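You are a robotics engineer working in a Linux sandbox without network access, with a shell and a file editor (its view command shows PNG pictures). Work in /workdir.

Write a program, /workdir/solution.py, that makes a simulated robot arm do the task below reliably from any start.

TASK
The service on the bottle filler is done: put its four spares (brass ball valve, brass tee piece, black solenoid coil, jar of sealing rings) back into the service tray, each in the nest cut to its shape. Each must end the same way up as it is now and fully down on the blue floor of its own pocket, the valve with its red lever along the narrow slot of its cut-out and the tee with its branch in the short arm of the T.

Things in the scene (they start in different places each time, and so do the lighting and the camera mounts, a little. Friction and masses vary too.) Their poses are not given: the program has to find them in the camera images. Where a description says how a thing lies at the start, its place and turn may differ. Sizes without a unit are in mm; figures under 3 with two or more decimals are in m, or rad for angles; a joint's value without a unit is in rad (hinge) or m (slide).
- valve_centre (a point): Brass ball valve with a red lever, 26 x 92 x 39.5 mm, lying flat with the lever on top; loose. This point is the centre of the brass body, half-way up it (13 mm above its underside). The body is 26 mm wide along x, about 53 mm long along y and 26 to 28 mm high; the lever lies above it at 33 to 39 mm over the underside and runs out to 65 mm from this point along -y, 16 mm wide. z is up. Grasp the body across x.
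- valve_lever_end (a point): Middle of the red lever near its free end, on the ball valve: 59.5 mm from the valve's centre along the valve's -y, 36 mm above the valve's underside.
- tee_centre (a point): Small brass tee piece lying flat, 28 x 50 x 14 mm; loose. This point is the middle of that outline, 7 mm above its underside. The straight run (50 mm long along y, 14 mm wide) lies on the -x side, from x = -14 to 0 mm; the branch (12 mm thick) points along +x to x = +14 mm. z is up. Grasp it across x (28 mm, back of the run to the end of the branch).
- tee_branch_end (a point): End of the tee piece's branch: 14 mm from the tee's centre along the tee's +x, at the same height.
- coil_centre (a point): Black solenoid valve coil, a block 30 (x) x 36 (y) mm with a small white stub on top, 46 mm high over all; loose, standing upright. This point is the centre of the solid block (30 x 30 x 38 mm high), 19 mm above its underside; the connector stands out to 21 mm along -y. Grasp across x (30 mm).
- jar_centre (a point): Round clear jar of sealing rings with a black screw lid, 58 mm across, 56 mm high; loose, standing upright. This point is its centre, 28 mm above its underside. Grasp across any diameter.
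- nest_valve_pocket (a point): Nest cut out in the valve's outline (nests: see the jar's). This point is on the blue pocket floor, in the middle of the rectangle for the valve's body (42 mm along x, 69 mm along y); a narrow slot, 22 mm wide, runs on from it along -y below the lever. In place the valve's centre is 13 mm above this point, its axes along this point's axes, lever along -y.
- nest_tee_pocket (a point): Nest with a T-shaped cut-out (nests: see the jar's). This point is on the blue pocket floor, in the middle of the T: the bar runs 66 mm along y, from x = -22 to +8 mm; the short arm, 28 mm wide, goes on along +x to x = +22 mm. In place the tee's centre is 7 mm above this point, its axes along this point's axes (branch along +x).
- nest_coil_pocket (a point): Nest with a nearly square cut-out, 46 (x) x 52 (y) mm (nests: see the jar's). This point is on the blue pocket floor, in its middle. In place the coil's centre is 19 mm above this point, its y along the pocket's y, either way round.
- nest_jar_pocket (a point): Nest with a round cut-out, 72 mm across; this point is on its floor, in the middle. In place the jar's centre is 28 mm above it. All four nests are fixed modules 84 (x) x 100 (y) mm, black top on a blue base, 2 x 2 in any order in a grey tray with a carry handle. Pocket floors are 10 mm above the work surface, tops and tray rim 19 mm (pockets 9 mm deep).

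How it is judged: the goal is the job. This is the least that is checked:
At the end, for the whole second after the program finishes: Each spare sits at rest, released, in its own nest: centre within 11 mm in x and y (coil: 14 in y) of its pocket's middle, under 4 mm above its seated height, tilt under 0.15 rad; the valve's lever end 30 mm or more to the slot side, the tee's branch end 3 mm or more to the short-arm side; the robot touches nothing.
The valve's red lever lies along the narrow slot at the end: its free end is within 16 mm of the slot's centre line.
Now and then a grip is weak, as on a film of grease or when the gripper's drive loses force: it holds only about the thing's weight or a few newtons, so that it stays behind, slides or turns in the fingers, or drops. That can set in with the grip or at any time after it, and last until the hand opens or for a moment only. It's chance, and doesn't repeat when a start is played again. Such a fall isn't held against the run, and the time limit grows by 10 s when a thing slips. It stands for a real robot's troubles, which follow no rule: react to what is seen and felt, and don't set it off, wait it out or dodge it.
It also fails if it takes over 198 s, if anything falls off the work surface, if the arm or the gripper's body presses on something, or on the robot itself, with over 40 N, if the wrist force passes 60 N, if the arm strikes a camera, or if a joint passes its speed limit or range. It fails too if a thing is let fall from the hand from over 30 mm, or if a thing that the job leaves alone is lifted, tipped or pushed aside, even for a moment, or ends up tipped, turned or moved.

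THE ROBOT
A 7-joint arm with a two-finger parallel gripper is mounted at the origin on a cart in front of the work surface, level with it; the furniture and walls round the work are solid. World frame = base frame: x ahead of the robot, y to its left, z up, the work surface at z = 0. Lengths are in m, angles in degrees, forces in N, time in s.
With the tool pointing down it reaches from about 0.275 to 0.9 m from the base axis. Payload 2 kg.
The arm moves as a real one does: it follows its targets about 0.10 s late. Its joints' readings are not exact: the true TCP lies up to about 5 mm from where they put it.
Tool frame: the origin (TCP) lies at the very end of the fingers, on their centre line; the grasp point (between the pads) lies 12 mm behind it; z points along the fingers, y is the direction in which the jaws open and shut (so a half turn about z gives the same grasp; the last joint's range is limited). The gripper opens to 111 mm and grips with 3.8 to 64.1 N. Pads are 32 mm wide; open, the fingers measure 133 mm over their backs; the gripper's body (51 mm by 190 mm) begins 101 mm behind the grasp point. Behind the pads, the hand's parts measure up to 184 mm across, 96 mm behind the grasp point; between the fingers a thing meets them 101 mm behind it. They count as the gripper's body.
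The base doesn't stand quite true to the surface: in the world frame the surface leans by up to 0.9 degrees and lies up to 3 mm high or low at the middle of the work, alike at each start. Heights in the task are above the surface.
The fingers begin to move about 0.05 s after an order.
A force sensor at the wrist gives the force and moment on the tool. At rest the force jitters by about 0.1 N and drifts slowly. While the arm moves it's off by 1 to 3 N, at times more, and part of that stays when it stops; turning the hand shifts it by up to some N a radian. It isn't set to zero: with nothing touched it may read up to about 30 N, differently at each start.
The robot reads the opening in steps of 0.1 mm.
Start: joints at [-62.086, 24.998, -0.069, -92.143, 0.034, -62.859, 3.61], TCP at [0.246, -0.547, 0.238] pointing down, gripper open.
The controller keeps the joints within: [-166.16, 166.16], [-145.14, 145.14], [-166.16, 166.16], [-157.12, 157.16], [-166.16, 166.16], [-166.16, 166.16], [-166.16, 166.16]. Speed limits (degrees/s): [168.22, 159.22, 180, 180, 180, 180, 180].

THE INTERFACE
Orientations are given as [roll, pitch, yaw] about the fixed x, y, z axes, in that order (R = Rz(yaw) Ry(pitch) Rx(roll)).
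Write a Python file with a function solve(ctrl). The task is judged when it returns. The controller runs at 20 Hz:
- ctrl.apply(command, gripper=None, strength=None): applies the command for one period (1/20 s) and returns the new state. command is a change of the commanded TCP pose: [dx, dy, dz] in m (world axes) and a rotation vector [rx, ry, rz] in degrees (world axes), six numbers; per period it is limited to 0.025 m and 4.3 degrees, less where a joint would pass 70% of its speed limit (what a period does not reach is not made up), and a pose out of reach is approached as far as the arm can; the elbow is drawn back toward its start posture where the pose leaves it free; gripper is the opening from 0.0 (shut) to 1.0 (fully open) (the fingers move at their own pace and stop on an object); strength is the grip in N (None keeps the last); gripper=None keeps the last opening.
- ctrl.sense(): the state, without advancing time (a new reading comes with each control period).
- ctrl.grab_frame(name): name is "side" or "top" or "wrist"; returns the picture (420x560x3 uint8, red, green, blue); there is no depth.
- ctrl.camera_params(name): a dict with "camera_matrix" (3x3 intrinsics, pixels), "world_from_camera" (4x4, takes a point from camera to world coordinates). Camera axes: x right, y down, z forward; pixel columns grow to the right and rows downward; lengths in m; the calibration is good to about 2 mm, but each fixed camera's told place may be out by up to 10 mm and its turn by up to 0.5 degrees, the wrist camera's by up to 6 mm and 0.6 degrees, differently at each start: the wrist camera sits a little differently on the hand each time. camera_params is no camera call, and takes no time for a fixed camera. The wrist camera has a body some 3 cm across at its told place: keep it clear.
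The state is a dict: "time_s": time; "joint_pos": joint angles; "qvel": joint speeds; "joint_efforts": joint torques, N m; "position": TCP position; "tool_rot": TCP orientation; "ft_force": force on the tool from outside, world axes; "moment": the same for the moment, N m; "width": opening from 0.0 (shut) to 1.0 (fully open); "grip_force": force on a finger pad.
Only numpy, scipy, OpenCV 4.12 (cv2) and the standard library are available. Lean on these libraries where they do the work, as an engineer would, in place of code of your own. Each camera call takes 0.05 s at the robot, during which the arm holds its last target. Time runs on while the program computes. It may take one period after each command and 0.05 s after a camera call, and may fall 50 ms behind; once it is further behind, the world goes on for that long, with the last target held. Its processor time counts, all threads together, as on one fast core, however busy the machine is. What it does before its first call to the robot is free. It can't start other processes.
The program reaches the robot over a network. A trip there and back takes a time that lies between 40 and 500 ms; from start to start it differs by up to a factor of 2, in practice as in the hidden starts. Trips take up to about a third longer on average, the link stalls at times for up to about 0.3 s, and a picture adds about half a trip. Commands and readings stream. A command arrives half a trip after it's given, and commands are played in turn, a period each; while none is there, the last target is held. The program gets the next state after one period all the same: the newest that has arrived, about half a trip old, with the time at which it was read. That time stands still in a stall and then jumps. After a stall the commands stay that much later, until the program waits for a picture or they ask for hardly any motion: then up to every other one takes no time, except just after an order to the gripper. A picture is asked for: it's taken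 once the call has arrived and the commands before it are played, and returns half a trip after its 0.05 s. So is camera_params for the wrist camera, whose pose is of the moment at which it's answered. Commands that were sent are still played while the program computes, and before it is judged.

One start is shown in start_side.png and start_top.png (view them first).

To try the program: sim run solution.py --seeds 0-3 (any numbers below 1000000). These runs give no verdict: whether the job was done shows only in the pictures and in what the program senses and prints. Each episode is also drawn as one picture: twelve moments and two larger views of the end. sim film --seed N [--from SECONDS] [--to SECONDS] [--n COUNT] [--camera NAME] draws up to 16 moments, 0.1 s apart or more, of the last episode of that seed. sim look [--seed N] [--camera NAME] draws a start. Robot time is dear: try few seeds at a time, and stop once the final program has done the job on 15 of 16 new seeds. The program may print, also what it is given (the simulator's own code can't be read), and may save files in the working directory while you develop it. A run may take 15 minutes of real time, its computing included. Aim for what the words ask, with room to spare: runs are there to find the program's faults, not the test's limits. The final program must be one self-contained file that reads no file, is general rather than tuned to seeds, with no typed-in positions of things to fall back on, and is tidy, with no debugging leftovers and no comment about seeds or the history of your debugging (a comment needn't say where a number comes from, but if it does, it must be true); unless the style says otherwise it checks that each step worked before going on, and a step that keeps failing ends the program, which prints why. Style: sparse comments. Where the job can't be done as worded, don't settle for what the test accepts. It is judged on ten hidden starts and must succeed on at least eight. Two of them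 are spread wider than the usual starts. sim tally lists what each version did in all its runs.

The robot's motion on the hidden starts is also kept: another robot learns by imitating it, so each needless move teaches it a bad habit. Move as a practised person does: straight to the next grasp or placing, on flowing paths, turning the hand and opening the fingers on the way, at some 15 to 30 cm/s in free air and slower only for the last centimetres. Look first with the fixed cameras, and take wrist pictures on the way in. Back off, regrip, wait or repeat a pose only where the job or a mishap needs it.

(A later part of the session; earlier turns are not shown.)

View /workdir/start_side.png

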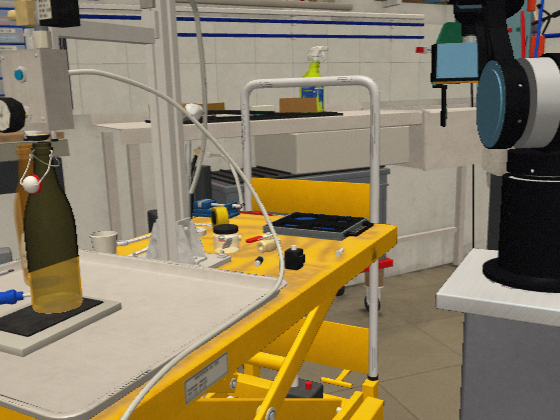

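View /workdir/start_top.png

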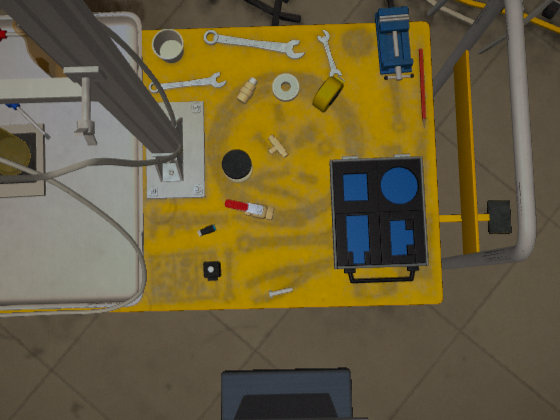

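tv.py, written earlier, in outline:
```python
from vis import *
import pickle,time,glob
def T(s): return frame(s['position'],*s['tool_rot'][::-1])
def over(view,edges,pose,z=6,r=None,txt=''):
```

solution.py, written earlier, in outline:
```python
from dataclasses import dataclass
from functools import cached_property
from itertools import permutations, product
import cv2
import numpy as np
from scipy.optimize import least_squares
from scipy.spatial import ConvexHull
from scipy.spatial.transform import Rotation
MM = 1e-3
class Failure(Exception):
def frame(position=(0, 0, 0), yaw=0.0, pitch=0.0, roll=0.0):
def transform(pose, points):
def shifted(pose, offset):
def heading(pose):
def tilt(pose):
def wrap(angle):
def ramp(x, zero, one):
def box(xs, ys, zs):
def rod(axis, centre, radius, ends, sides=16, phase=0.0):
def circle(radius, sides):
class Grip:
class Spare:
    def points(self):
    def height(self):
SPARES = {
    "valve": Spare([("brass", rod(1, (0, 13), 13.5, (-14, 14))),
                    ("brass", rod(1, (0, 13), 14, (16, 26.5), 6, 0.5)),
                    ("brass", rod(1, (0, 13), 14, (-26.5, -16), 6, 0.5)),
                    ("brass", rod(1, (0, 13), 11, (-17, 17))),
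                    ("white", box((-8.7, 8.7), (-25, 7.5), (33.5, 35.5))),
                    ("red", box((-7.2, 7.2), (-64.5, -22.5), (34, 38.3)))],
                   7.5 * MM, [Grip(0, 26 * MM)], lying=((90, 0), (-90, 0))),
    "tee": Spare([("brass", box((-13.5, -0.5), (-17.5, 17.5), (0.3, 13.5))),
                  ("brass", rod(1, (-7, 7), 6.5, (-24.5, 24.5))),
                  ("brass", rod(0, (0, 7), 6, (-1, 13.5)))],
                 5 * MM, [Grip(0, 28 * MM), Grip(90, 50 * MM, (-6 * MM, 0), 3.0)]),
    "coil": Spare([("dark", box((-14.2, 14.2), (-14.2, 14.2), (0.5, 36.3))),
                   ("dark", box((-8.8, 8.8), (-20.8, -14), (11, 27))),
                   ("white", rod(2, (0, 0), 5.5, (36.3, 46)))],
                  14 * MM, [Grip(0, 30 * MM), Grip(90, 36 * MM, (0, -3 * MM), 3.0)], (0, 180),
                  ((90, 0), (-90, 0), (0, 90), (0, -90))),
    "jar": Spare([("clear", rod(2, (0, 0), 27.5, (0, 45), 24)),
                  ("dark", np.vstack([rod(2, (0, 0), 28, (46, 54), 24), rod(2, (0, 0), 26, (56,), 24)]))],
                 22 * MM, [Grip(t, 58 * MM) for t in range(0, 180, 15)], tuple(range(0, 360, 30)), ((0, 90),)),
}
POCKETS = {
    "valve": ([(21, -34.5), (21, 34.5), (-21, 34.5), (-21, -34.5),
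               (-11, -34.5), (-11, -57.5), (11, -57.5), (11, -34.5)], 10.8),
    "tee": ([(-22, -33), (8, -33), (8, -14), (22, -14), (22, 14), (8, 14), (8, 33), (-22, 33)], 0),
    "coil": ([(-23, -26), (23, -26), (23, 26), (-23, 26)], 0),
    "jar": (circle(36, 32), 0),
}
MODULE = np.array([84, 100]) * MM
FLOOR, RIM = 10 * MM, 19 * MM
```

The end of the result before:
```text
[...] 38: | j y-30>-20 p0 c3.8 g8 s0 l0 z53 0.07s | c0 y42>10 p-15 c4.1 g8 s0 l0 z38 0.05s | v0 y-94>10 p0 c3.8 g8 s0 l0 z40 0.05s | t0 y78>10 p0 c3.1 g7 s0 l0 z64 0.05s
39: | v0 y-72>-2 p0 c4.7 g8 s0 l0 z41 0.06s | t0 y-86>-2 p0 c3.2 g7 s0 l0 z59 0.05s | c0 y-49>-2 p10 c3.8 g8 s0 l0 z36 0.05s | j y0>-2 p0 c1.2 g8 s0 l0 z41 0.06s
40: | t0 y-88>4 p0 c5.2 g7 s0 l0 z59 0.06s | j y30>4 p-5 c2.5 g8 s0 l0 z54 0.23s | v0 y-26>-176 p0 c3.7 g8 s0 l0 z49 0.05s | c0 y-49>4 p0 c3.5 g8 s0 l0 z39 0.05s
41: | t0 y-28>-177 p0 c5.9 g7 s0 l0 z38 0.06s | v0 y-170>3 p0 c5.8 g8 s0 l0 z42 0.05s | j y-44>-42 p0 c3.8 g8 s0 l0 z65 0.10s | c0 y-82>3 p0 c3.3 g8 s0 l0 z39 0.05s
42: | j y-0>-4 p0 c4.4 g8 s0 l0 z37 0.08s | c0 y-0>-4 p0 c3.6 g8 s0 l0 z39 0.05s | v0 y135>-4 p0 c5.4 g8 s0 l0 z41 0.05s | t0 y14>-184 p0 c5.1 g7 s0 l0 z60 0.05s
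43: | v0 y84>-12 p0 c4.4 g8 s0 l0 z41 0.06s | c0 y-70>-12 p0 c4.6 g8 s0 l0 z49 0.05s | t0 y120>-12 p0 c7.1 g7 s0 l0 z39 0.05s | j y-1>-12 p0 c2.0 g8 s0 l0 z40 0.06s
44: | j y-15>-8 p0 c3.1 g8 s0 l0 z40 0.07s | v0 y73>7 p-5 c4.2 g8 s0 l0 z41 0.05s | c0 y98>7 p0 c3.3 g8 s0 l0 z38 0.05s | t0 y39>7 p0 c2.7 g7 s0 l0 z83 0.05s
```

```bash
cd /workdir; cat > show.py <<'E'
import sys,pickle
from solution import *
import tv,solution
tv.find_steps=solution.find_steps
np.set_printoptions(precision=1,suppress=True,linewidth=200)
o=[]
for tag in sys.argv[1:]:
    L=pickle.load(open(f'd/run_{tag}.pkl','rb'));K=L['cam_wrist']['camera_matrix'];print('==',tag)
    for i,(cam,im,s,ns) in enumerate(L['frames']):
        for n,t in L['notes']:
            if n==i:print('   ',t)
        F=[f for f in L['fits'] if f[0]==i]
        if not F:continue
        v=View(im,K,F[0][3],F[0][4],s['width']*STROKE);G={}
        for f in F:
            k=(f[1] if f[1]!='<listcomp>' else 'settle',f[2])
            if k not in G or f[7]>G[k][7]:G[k]=f
        for (fn,name),f in G.items():
            d=(f[6]-f[5])[:3,3]*1e3
            if fn=='in_hand':d=f[4][:3,:3].T@d
            print(f" {i} t{s['time_s']:.1f} {fn} {name} n{len(F)} sup {f[7]:.2f} d{d} yaw{wrap(heading(f[6])-heading(f[5])):.1f} tilt{tilt(f[6]):.1f} at{f[6][:3,3]*1e3} w{s['width']*111:.1f} gf{s['grip_force']:.1f} qv{abs(s['qvel']).max():.1f}")
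            if name!='tray' and fn!='settle_coil':o.append(tv.over(v,spare_edges(name),f[6],txt=f'{tag} {i} {fn} {f[7]:.2f}',r=85))
o=[cv2.resize(x,(320,320),interpolation=cv2.INTER_AREA) for x in o];tv.sheet(o,6)
E
sim run dev.py --seeds 0-1 | tee out.txt; python3 show.py $(awk '/ log /{print $2}' out.txt)
```

View /workdir/m.png

```text
seed 0: ran (42.55 s, 0.88 s of it while the program computed)
  peaks (forces smoothed over 0.04 s; joint_speed as a share of its limit): {'wrist_N': 17.27, 'joint_speed': 0.34}
  printed:
    coil: in its nest
    tee: in its nest
    jar: in its nest
    valve: in its nest
    log 391413
seed 1: ran (44.64 s, 0.83 s of it while the program computed)
  peaks (forces smoothed over 0.04 s; joint_speed as a share of its limit): {'wrist_N': 7.91, 'joint_speed': 0.46}
  printed:
    coil: in its nest
    tee: in its nest
    valve: in its nest
    jar: in its nest
    log 386338
seed 0 drawn, picture: /workdir/pics/film_6_0.png
seed 1 drawn, picture: /workdir/pics/film_6_1.png
2 run
== 391413
    plan coil turn 0 yaw 39 pitch 0 place -12 cost 4.0 open 45.0 slide 0 lift 0.0 (0.05s)
 2 t5.1 come_in tray n1 sup 0.99 d[-7.2 -2.5  1.3] yaw0.1 tilt0.3 at[ 546.8 -150.6    4.3] w111.0 gf0.0 qv0.5
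    plan coil turn 0 yaw 40 pitch 0 place -11 cost 1.9 open 45.0 slide 0 lift 0.0 (0.05s)
 3 t7.0 confirm coil n5 sup 0.95 d[-1.1 -1.6  0. ] yaw-0.2 tilt0.0 at[640.8 -10.4   6.2] w44.9 gf0.0 qv0.4
 3 t7.0 settle_coil coil n5 sup 0.95 d[-0.  0.  0.] yaw-0.0 tilt0.0 at[640.8 -10.4   6.2] w44.9 gf0.0 qv0.4
 4 t10.9 in_hand coil n2 sup 0.99 d[ 1.3 -0.2  4.7] yaw-0.0 tilt0.4 at[ 589.5 -201.2   39.8] w29.9 gf22.0 qv0.3
 4 t10.9 refine_tray tray n2 sup 0.97 d[ 0.3  1.6 -0.7] yaw0.2 tilt0.8 at[ 547.1 -148.9    3.6] w29.9 gf22.0 qv0.3
 5 t12.8 transfer coil n1 sup 0.79 d[-0.4 -0.6  0. ] yaw-0.9 tilt0.0 at[ 587.6 -200.5   13.9] w42.0 gf0.0 qv0.3
    plan tee turn 0 yaw 122 pitch -10 place -11 cost 5.9 open 43.0 slide 0 lift 1.6 (0.05s)
 6 t16.0 confirm tee n1 sup 0.97 d[-1.3 -1.4  0. ] yaw0.3 tilt0.0 at[673.5  59.2   6.9] w43.0 gf0.0 qv0.7
 7 t20.8 in_hand tee n2 sup 0.96 d[ 0.8 -0.  -1.5] yaw0.0 tilt2.7 at[ 490.9 -180.9   44.7] w27.5 gf22.0 qv0.4
 7 t20.8 refine_tray tray n2 sup 0.99 d[-0.2 -0.3 -0. ] yaw-0.2 tilt0.8 at[ 546.9 -149.2    3.6] w27.5 gf22.0 qv0.4
 8 t22.7 transfer tee n1 sup 0.91 d[-0.4  0.7  0. ] yaw0.3 tilt0.0 at[ 489.2 -179.8   12.6] w40.0 gf0.0 qv0.0
    plan jar turn 90 yaw 0 pitch 0 place -11 cost 1.8 open 73.0 slide 0 lift 0.0 (0.06s)
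 9 t25.3 confirm jar n1 sup 1.00 d[-0.3 -1.1  0. ] yaw0.0 tilt0.0 at[529.4  55.3   4.9] w73.0 gf0.0 qv0.1
 10 t29.3 in_hand jar n2 sup 0.98 d[ 0.  -0.2 -0.6] yaw0.0 tilt0.2 at[ 604.7 -117.2   45.1] w57.0 gf22.0 qv0.3
 10 t29.3 refine_tray tray n2 sup 0.95 d[ 0.3 -0.9  0.2] yaw0.1 tilt0.8 at[ 547.2 -150.1    3.8] w57.0 gf22.0 qv0.3
 11 t31.4 transfer jar n1 sup 0.92 d[-0.6 -0.5  0. ] yaw2.8 tilt0.0 at[ 603.9 -119.2   14.7] w70.0 gf0.0 qv0.1
    plan valve turn 0 yaw -41 pitch 0 place -11 cost 2.4 open 41.0 slide 0 lift 0.0 (0.04s)
 12 t34.2 confirm valve n1 sup 0.86 d[ 0.1 -0.5  0. ] yaw-0.1 tilt0.0 at[447.8 103.9   3.9] w41.0 gf0.0 qv0.3
 13 t38.1 in_hand valve n2 sup 0.80 d[ 0.1 -0.2 -0.2] yaw0.0 tilt1.2 at[ 517.5 -100.2   45.5] w25.5 gf22.0 qv0.4
 13 t38.1 refine_tray tray n2 sup 0.95 d[-0.3  1.5 -0.1] yaw0.2 tilt0.8 at[ 546.9 -148.6    3.7] w25.5 gf22.0 qv0.4
 14 t40.1 transfer valve n1 sup 0.72 d[-2.2  0.6  0. ] yaw-0.7 tilt0.0 at[514.4 -99.2  13.5] w38.0 gf0.0 qv0.1
== 386338
    plan coil turn 0 yaw 52 pitch 0 place 10 cost 4.8 open 45.0 slide 0 lift 0.0 (0.05s)
 2 t4.9 come_in tray n1 sup 1.00 d[  3.7 -15.7   0.3] yaw-0.4 tilt0.4 at[ 523.  -164.4    3.3] w111.0 gf0.0 qv0.4
    plan coil turn 0 yaw 52 pitch 0 place 10 cost 2.7 open 45.0 slide 0 lift 0.0 (0.04s)
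 3 t7.0 confirm coil n5 sup 0.94 d[-0.4 -1.5  0. ] yaw-0.5 tilt0.0 at[517.2 112.3   4.4] w44.9 gf0.0 qv0.3
 3 t7.0 settle_coil coil n5 sup 0.94 d[-0. -0.  0.] yaw-0.0 tilt0.0 at[517.2 112.3   4.4] w44.9 gf0.0 qv0.3
 4 t11.6 in_hand coil n2 sup 0.97 d[ 1.  -0.3  0.6] yaw-0.0 tilt1.1 at[ 580.5 -196.9   43.1] w29.9 gf21.9 qv0.4
 4 t11.6 refine_tray tray n2 sup 0.94 d[ 0.8 -0.2  1.3] yaw0.1 tilt0.8 at[ 523.8 -164.6    4.7] w29.9 gf21.9 qv0.4
 5 t13.5 transfer coil n1 sup 0.89 d[ 0.1 -1.   0. ] yaw1.7 tilt0.0 at[ 580.4 -198.4   15.3] w42.0 gf0.0 qv0.3
    plan tee turn 0 yaw -123 pitch 0 place 10 cost 4.9 open 43.0 slide 0 lift 0.9 (0.04s)
 6 t16.8 confirm tee n1 sup 0.93 d[2.2 1.5 0. ] yaw-0.4 tilt0.0 at[662.4  15.1   5.9] w43.0 gf0.0 qv0.7
 7 t21.7 in_hand tee n2 sup 0.96 d[-0.2  0.1 -2.6] yaw-0.0 tilt1.9 at[ 467.6 -131.9   47. ] w27.6 gf22.0 qv0.5
 7 t21.7 refine_tray tray n2 sup 0.99 d[-0.2  0.2 -0.8] yaw-0.1 tilt0.8 at[ 523.6 -164.5    3.8] w27.6 gf22.0 qv0.5
 8 t23.5 transfer tee n1 sup 0.93 d[ 3.2 -0.2  0. ] yaw-1.2 tilt0.0 at[ 470.4 -131.8   13.2] w40.0 gf0.0 qv0.4
    plan valve turn 0 yaw -48 pitch 0 place -170 cost 3.9 open 41.0 slide 0 lift 0.0 (0.04s)
 9 t25.7 confirm valve n1 sup 0.78 d[-0.8  0.3  0. ] yaw-0.0 tilt0.0 at[499.8   0.3   3.7] w41.0 gf0.0 qv0.2
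 10 t30.4 in_hand valve n2 sup 0.74 d[ 2.1  0.2 -4.3] yaw0.0 tilt2.0 at[ 575.  -112.9   51.7] w25.5 gf21.9 qv0.8
 10 t30.4 refine_tray tray n2 sup 0.99 d[1.6 1.7 0.4] yaw0.1 tilt0.8 at[ 525.2 -162.8    4.2] w25.5 gf21.9 qv0.8
 11 t32.3 transfer valve n1 sup 0.73 d[3.9 0.9 0. ] yaw0.1 tilt0.0 at[ 581.8 -110.    15.2] w38.0 gf0.0 qv0.3
    plan jar turn 0 yaw -90 pitch 0 place -80 cost 4.3 open 73.0 slide 0 lift 0.0 (0.07s)
 12 t35.0 confirm jar n1 sup 1.00 d[ 1.1 -0.8  0. ] yaw0.0 tilt0.0 at[450.2 201.5   3.7] w73.0 gf0.0 qv0.5
 13 t40.1 in_hand jar n2 sup 0.97 d[-2.2  0.1 -0.7] yaw0.0 tilt0.2 at[ 483.2 -210.1   44.7] w57.0 gf22.0 qv0.1
 13 t40.1 refine_tray tray n2 sup 0.94 d[-0.5 -0.9 -1. ] yaw-0.1 tilt0.8 at[ 524.8 -163.7    3.3] w57.0 gf22.0 qv0.1
 14 t42.1 transfer jar n1 sup 1.00 d[ 0.5 -0.4  0. ] yaw-0.4 tilt0.0 at[ 483.1 -214.    12.5] w70.0 gf0.0 qv0.0
```

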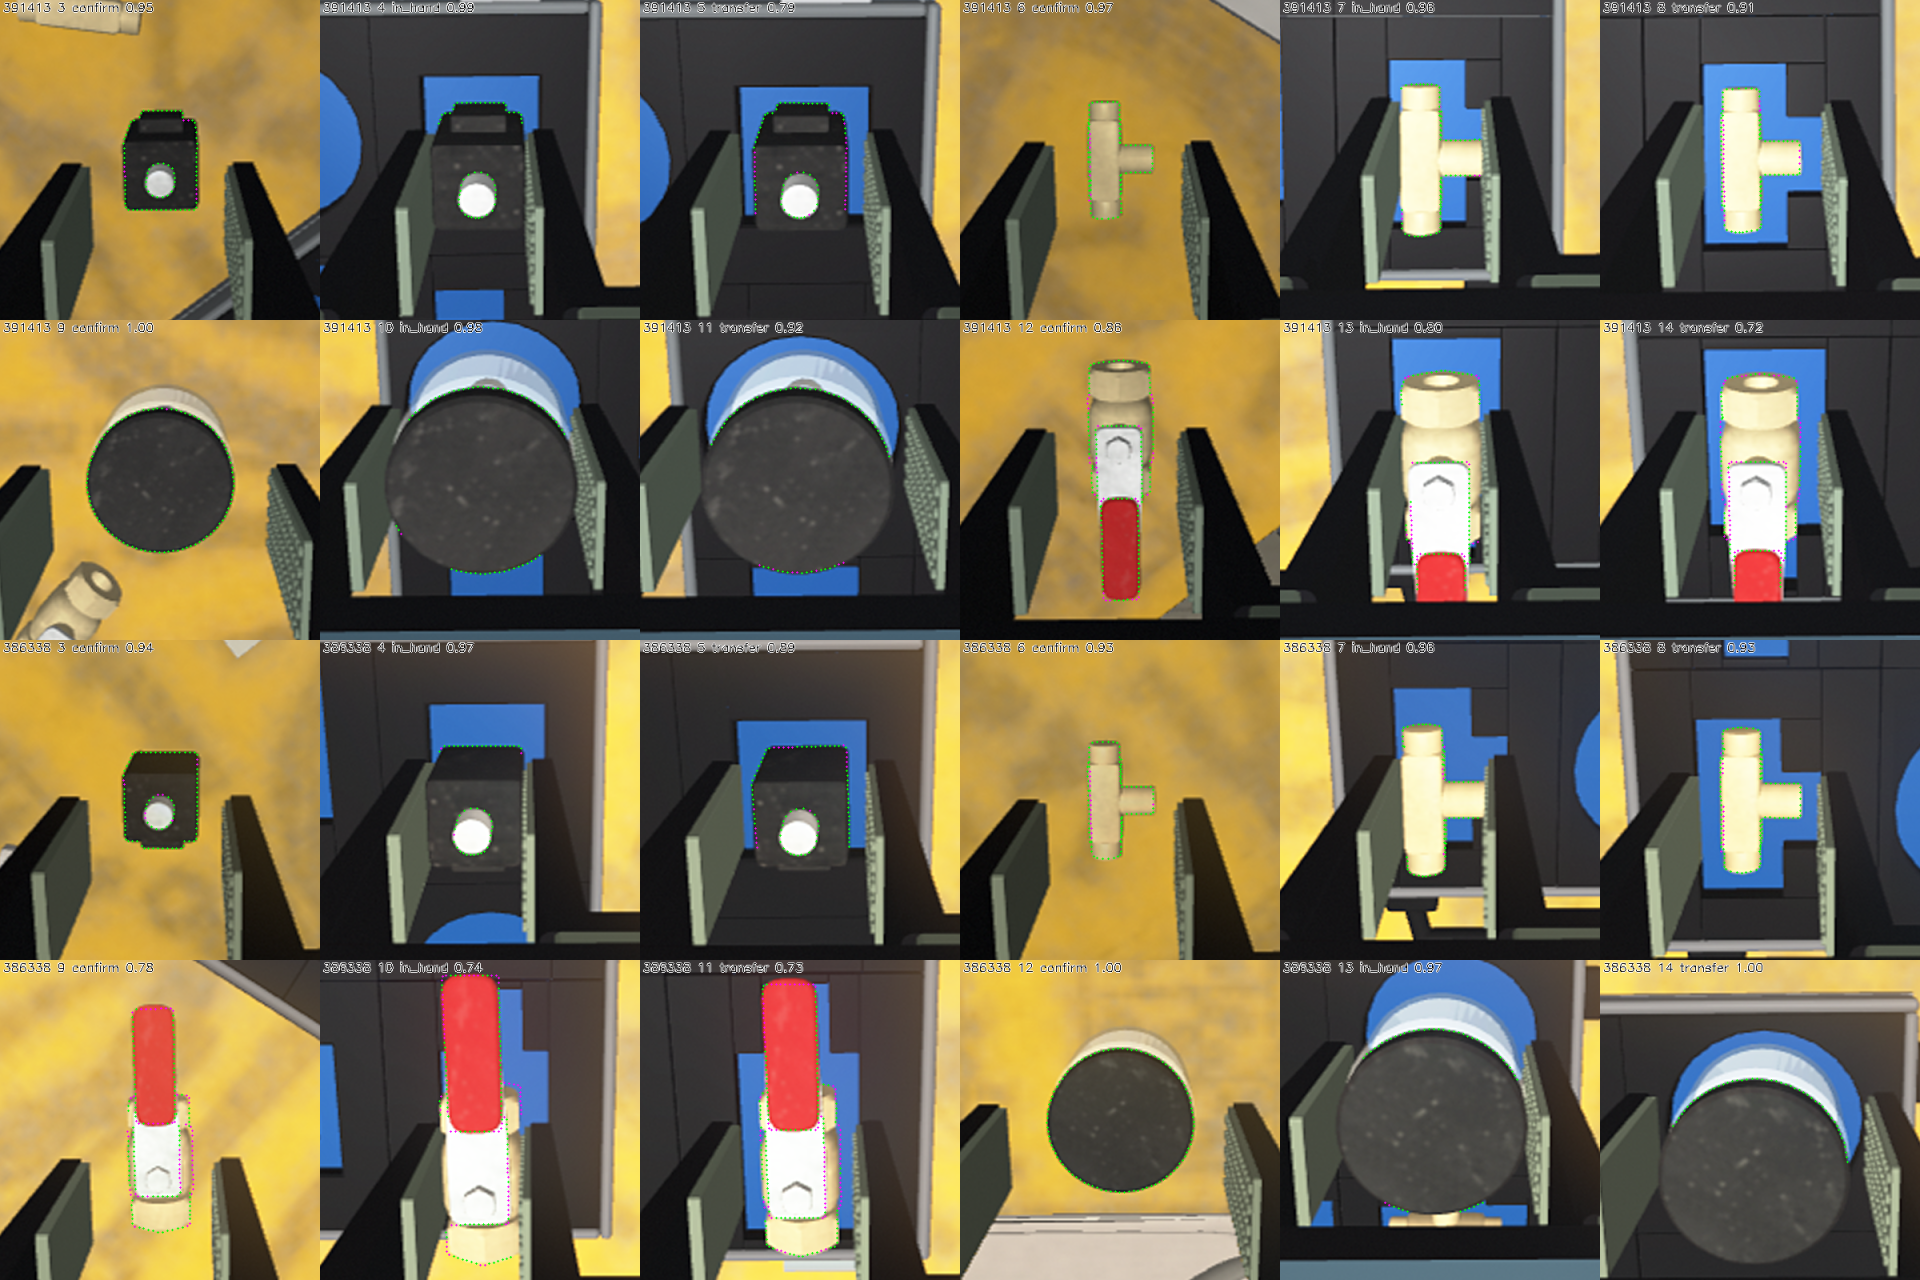

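```bash
cd /workdir; cat > plot.py <<'E'
import sys,pickle,cv2,numpy as np
rows=[]
for tag in sys.argv[1:]:
    L=pickle.load(open(f'd/run_{tag}.pkl','rb'));S=[s[2] for s in L['states']];t=np.array([s['time_s'] for s in S])
    F=np.array([s['ft_force'] for s in S]);F-=F[0];P=np.array([s['position'] for s in S]);im=np.full((420,1900,3),255,np.uint8);k=1880/t[-1]
    ok=np.r_[True,np.diff(t)>.02];v=np.linalg.norm(np.gradient(P[ok],t[ok],axis=0),axis=1)
    def pl(y,c,tt=t):cv2.polylines(im,[np.c_[tt*k,y].astype(np.int32)],False,c,1,cv2.LINE_AA)
    for x in range(0,int(t[-1]),5):cv2.putText(im,str(x),(int(x*k),12),0,.4,(0,0,0))
    for y in(100,300,410):cv2.line(im,(0,y),(1900,y),(200,200,200))
    for i,c in enumerate([(0,0,255),(0,160,0),(255,0,0)]):pl(100-F[:,i]*5,c)
    pl(300-P[:,2]*1000,(0,0,0));pl(410-v*300,(200,0,200),t[ok]);pl([410-s['width']*111 for s in S],(0,140,255));pl([410-s['grip_force']*2 for s in S],(150,150,0))
    for f in L['frames']:cv2.line(im,(int(f[2]['time_s']*k),200),(int(f[2]['time_s']*k),420),(190,190,190))
    rows.append(im)
cv2.imwrite('p.png',np.vstack(rows))
E
python3 plot.py 391413 386338
```

View /workdir/p.png

View /workdir/pics/film_6_1.png

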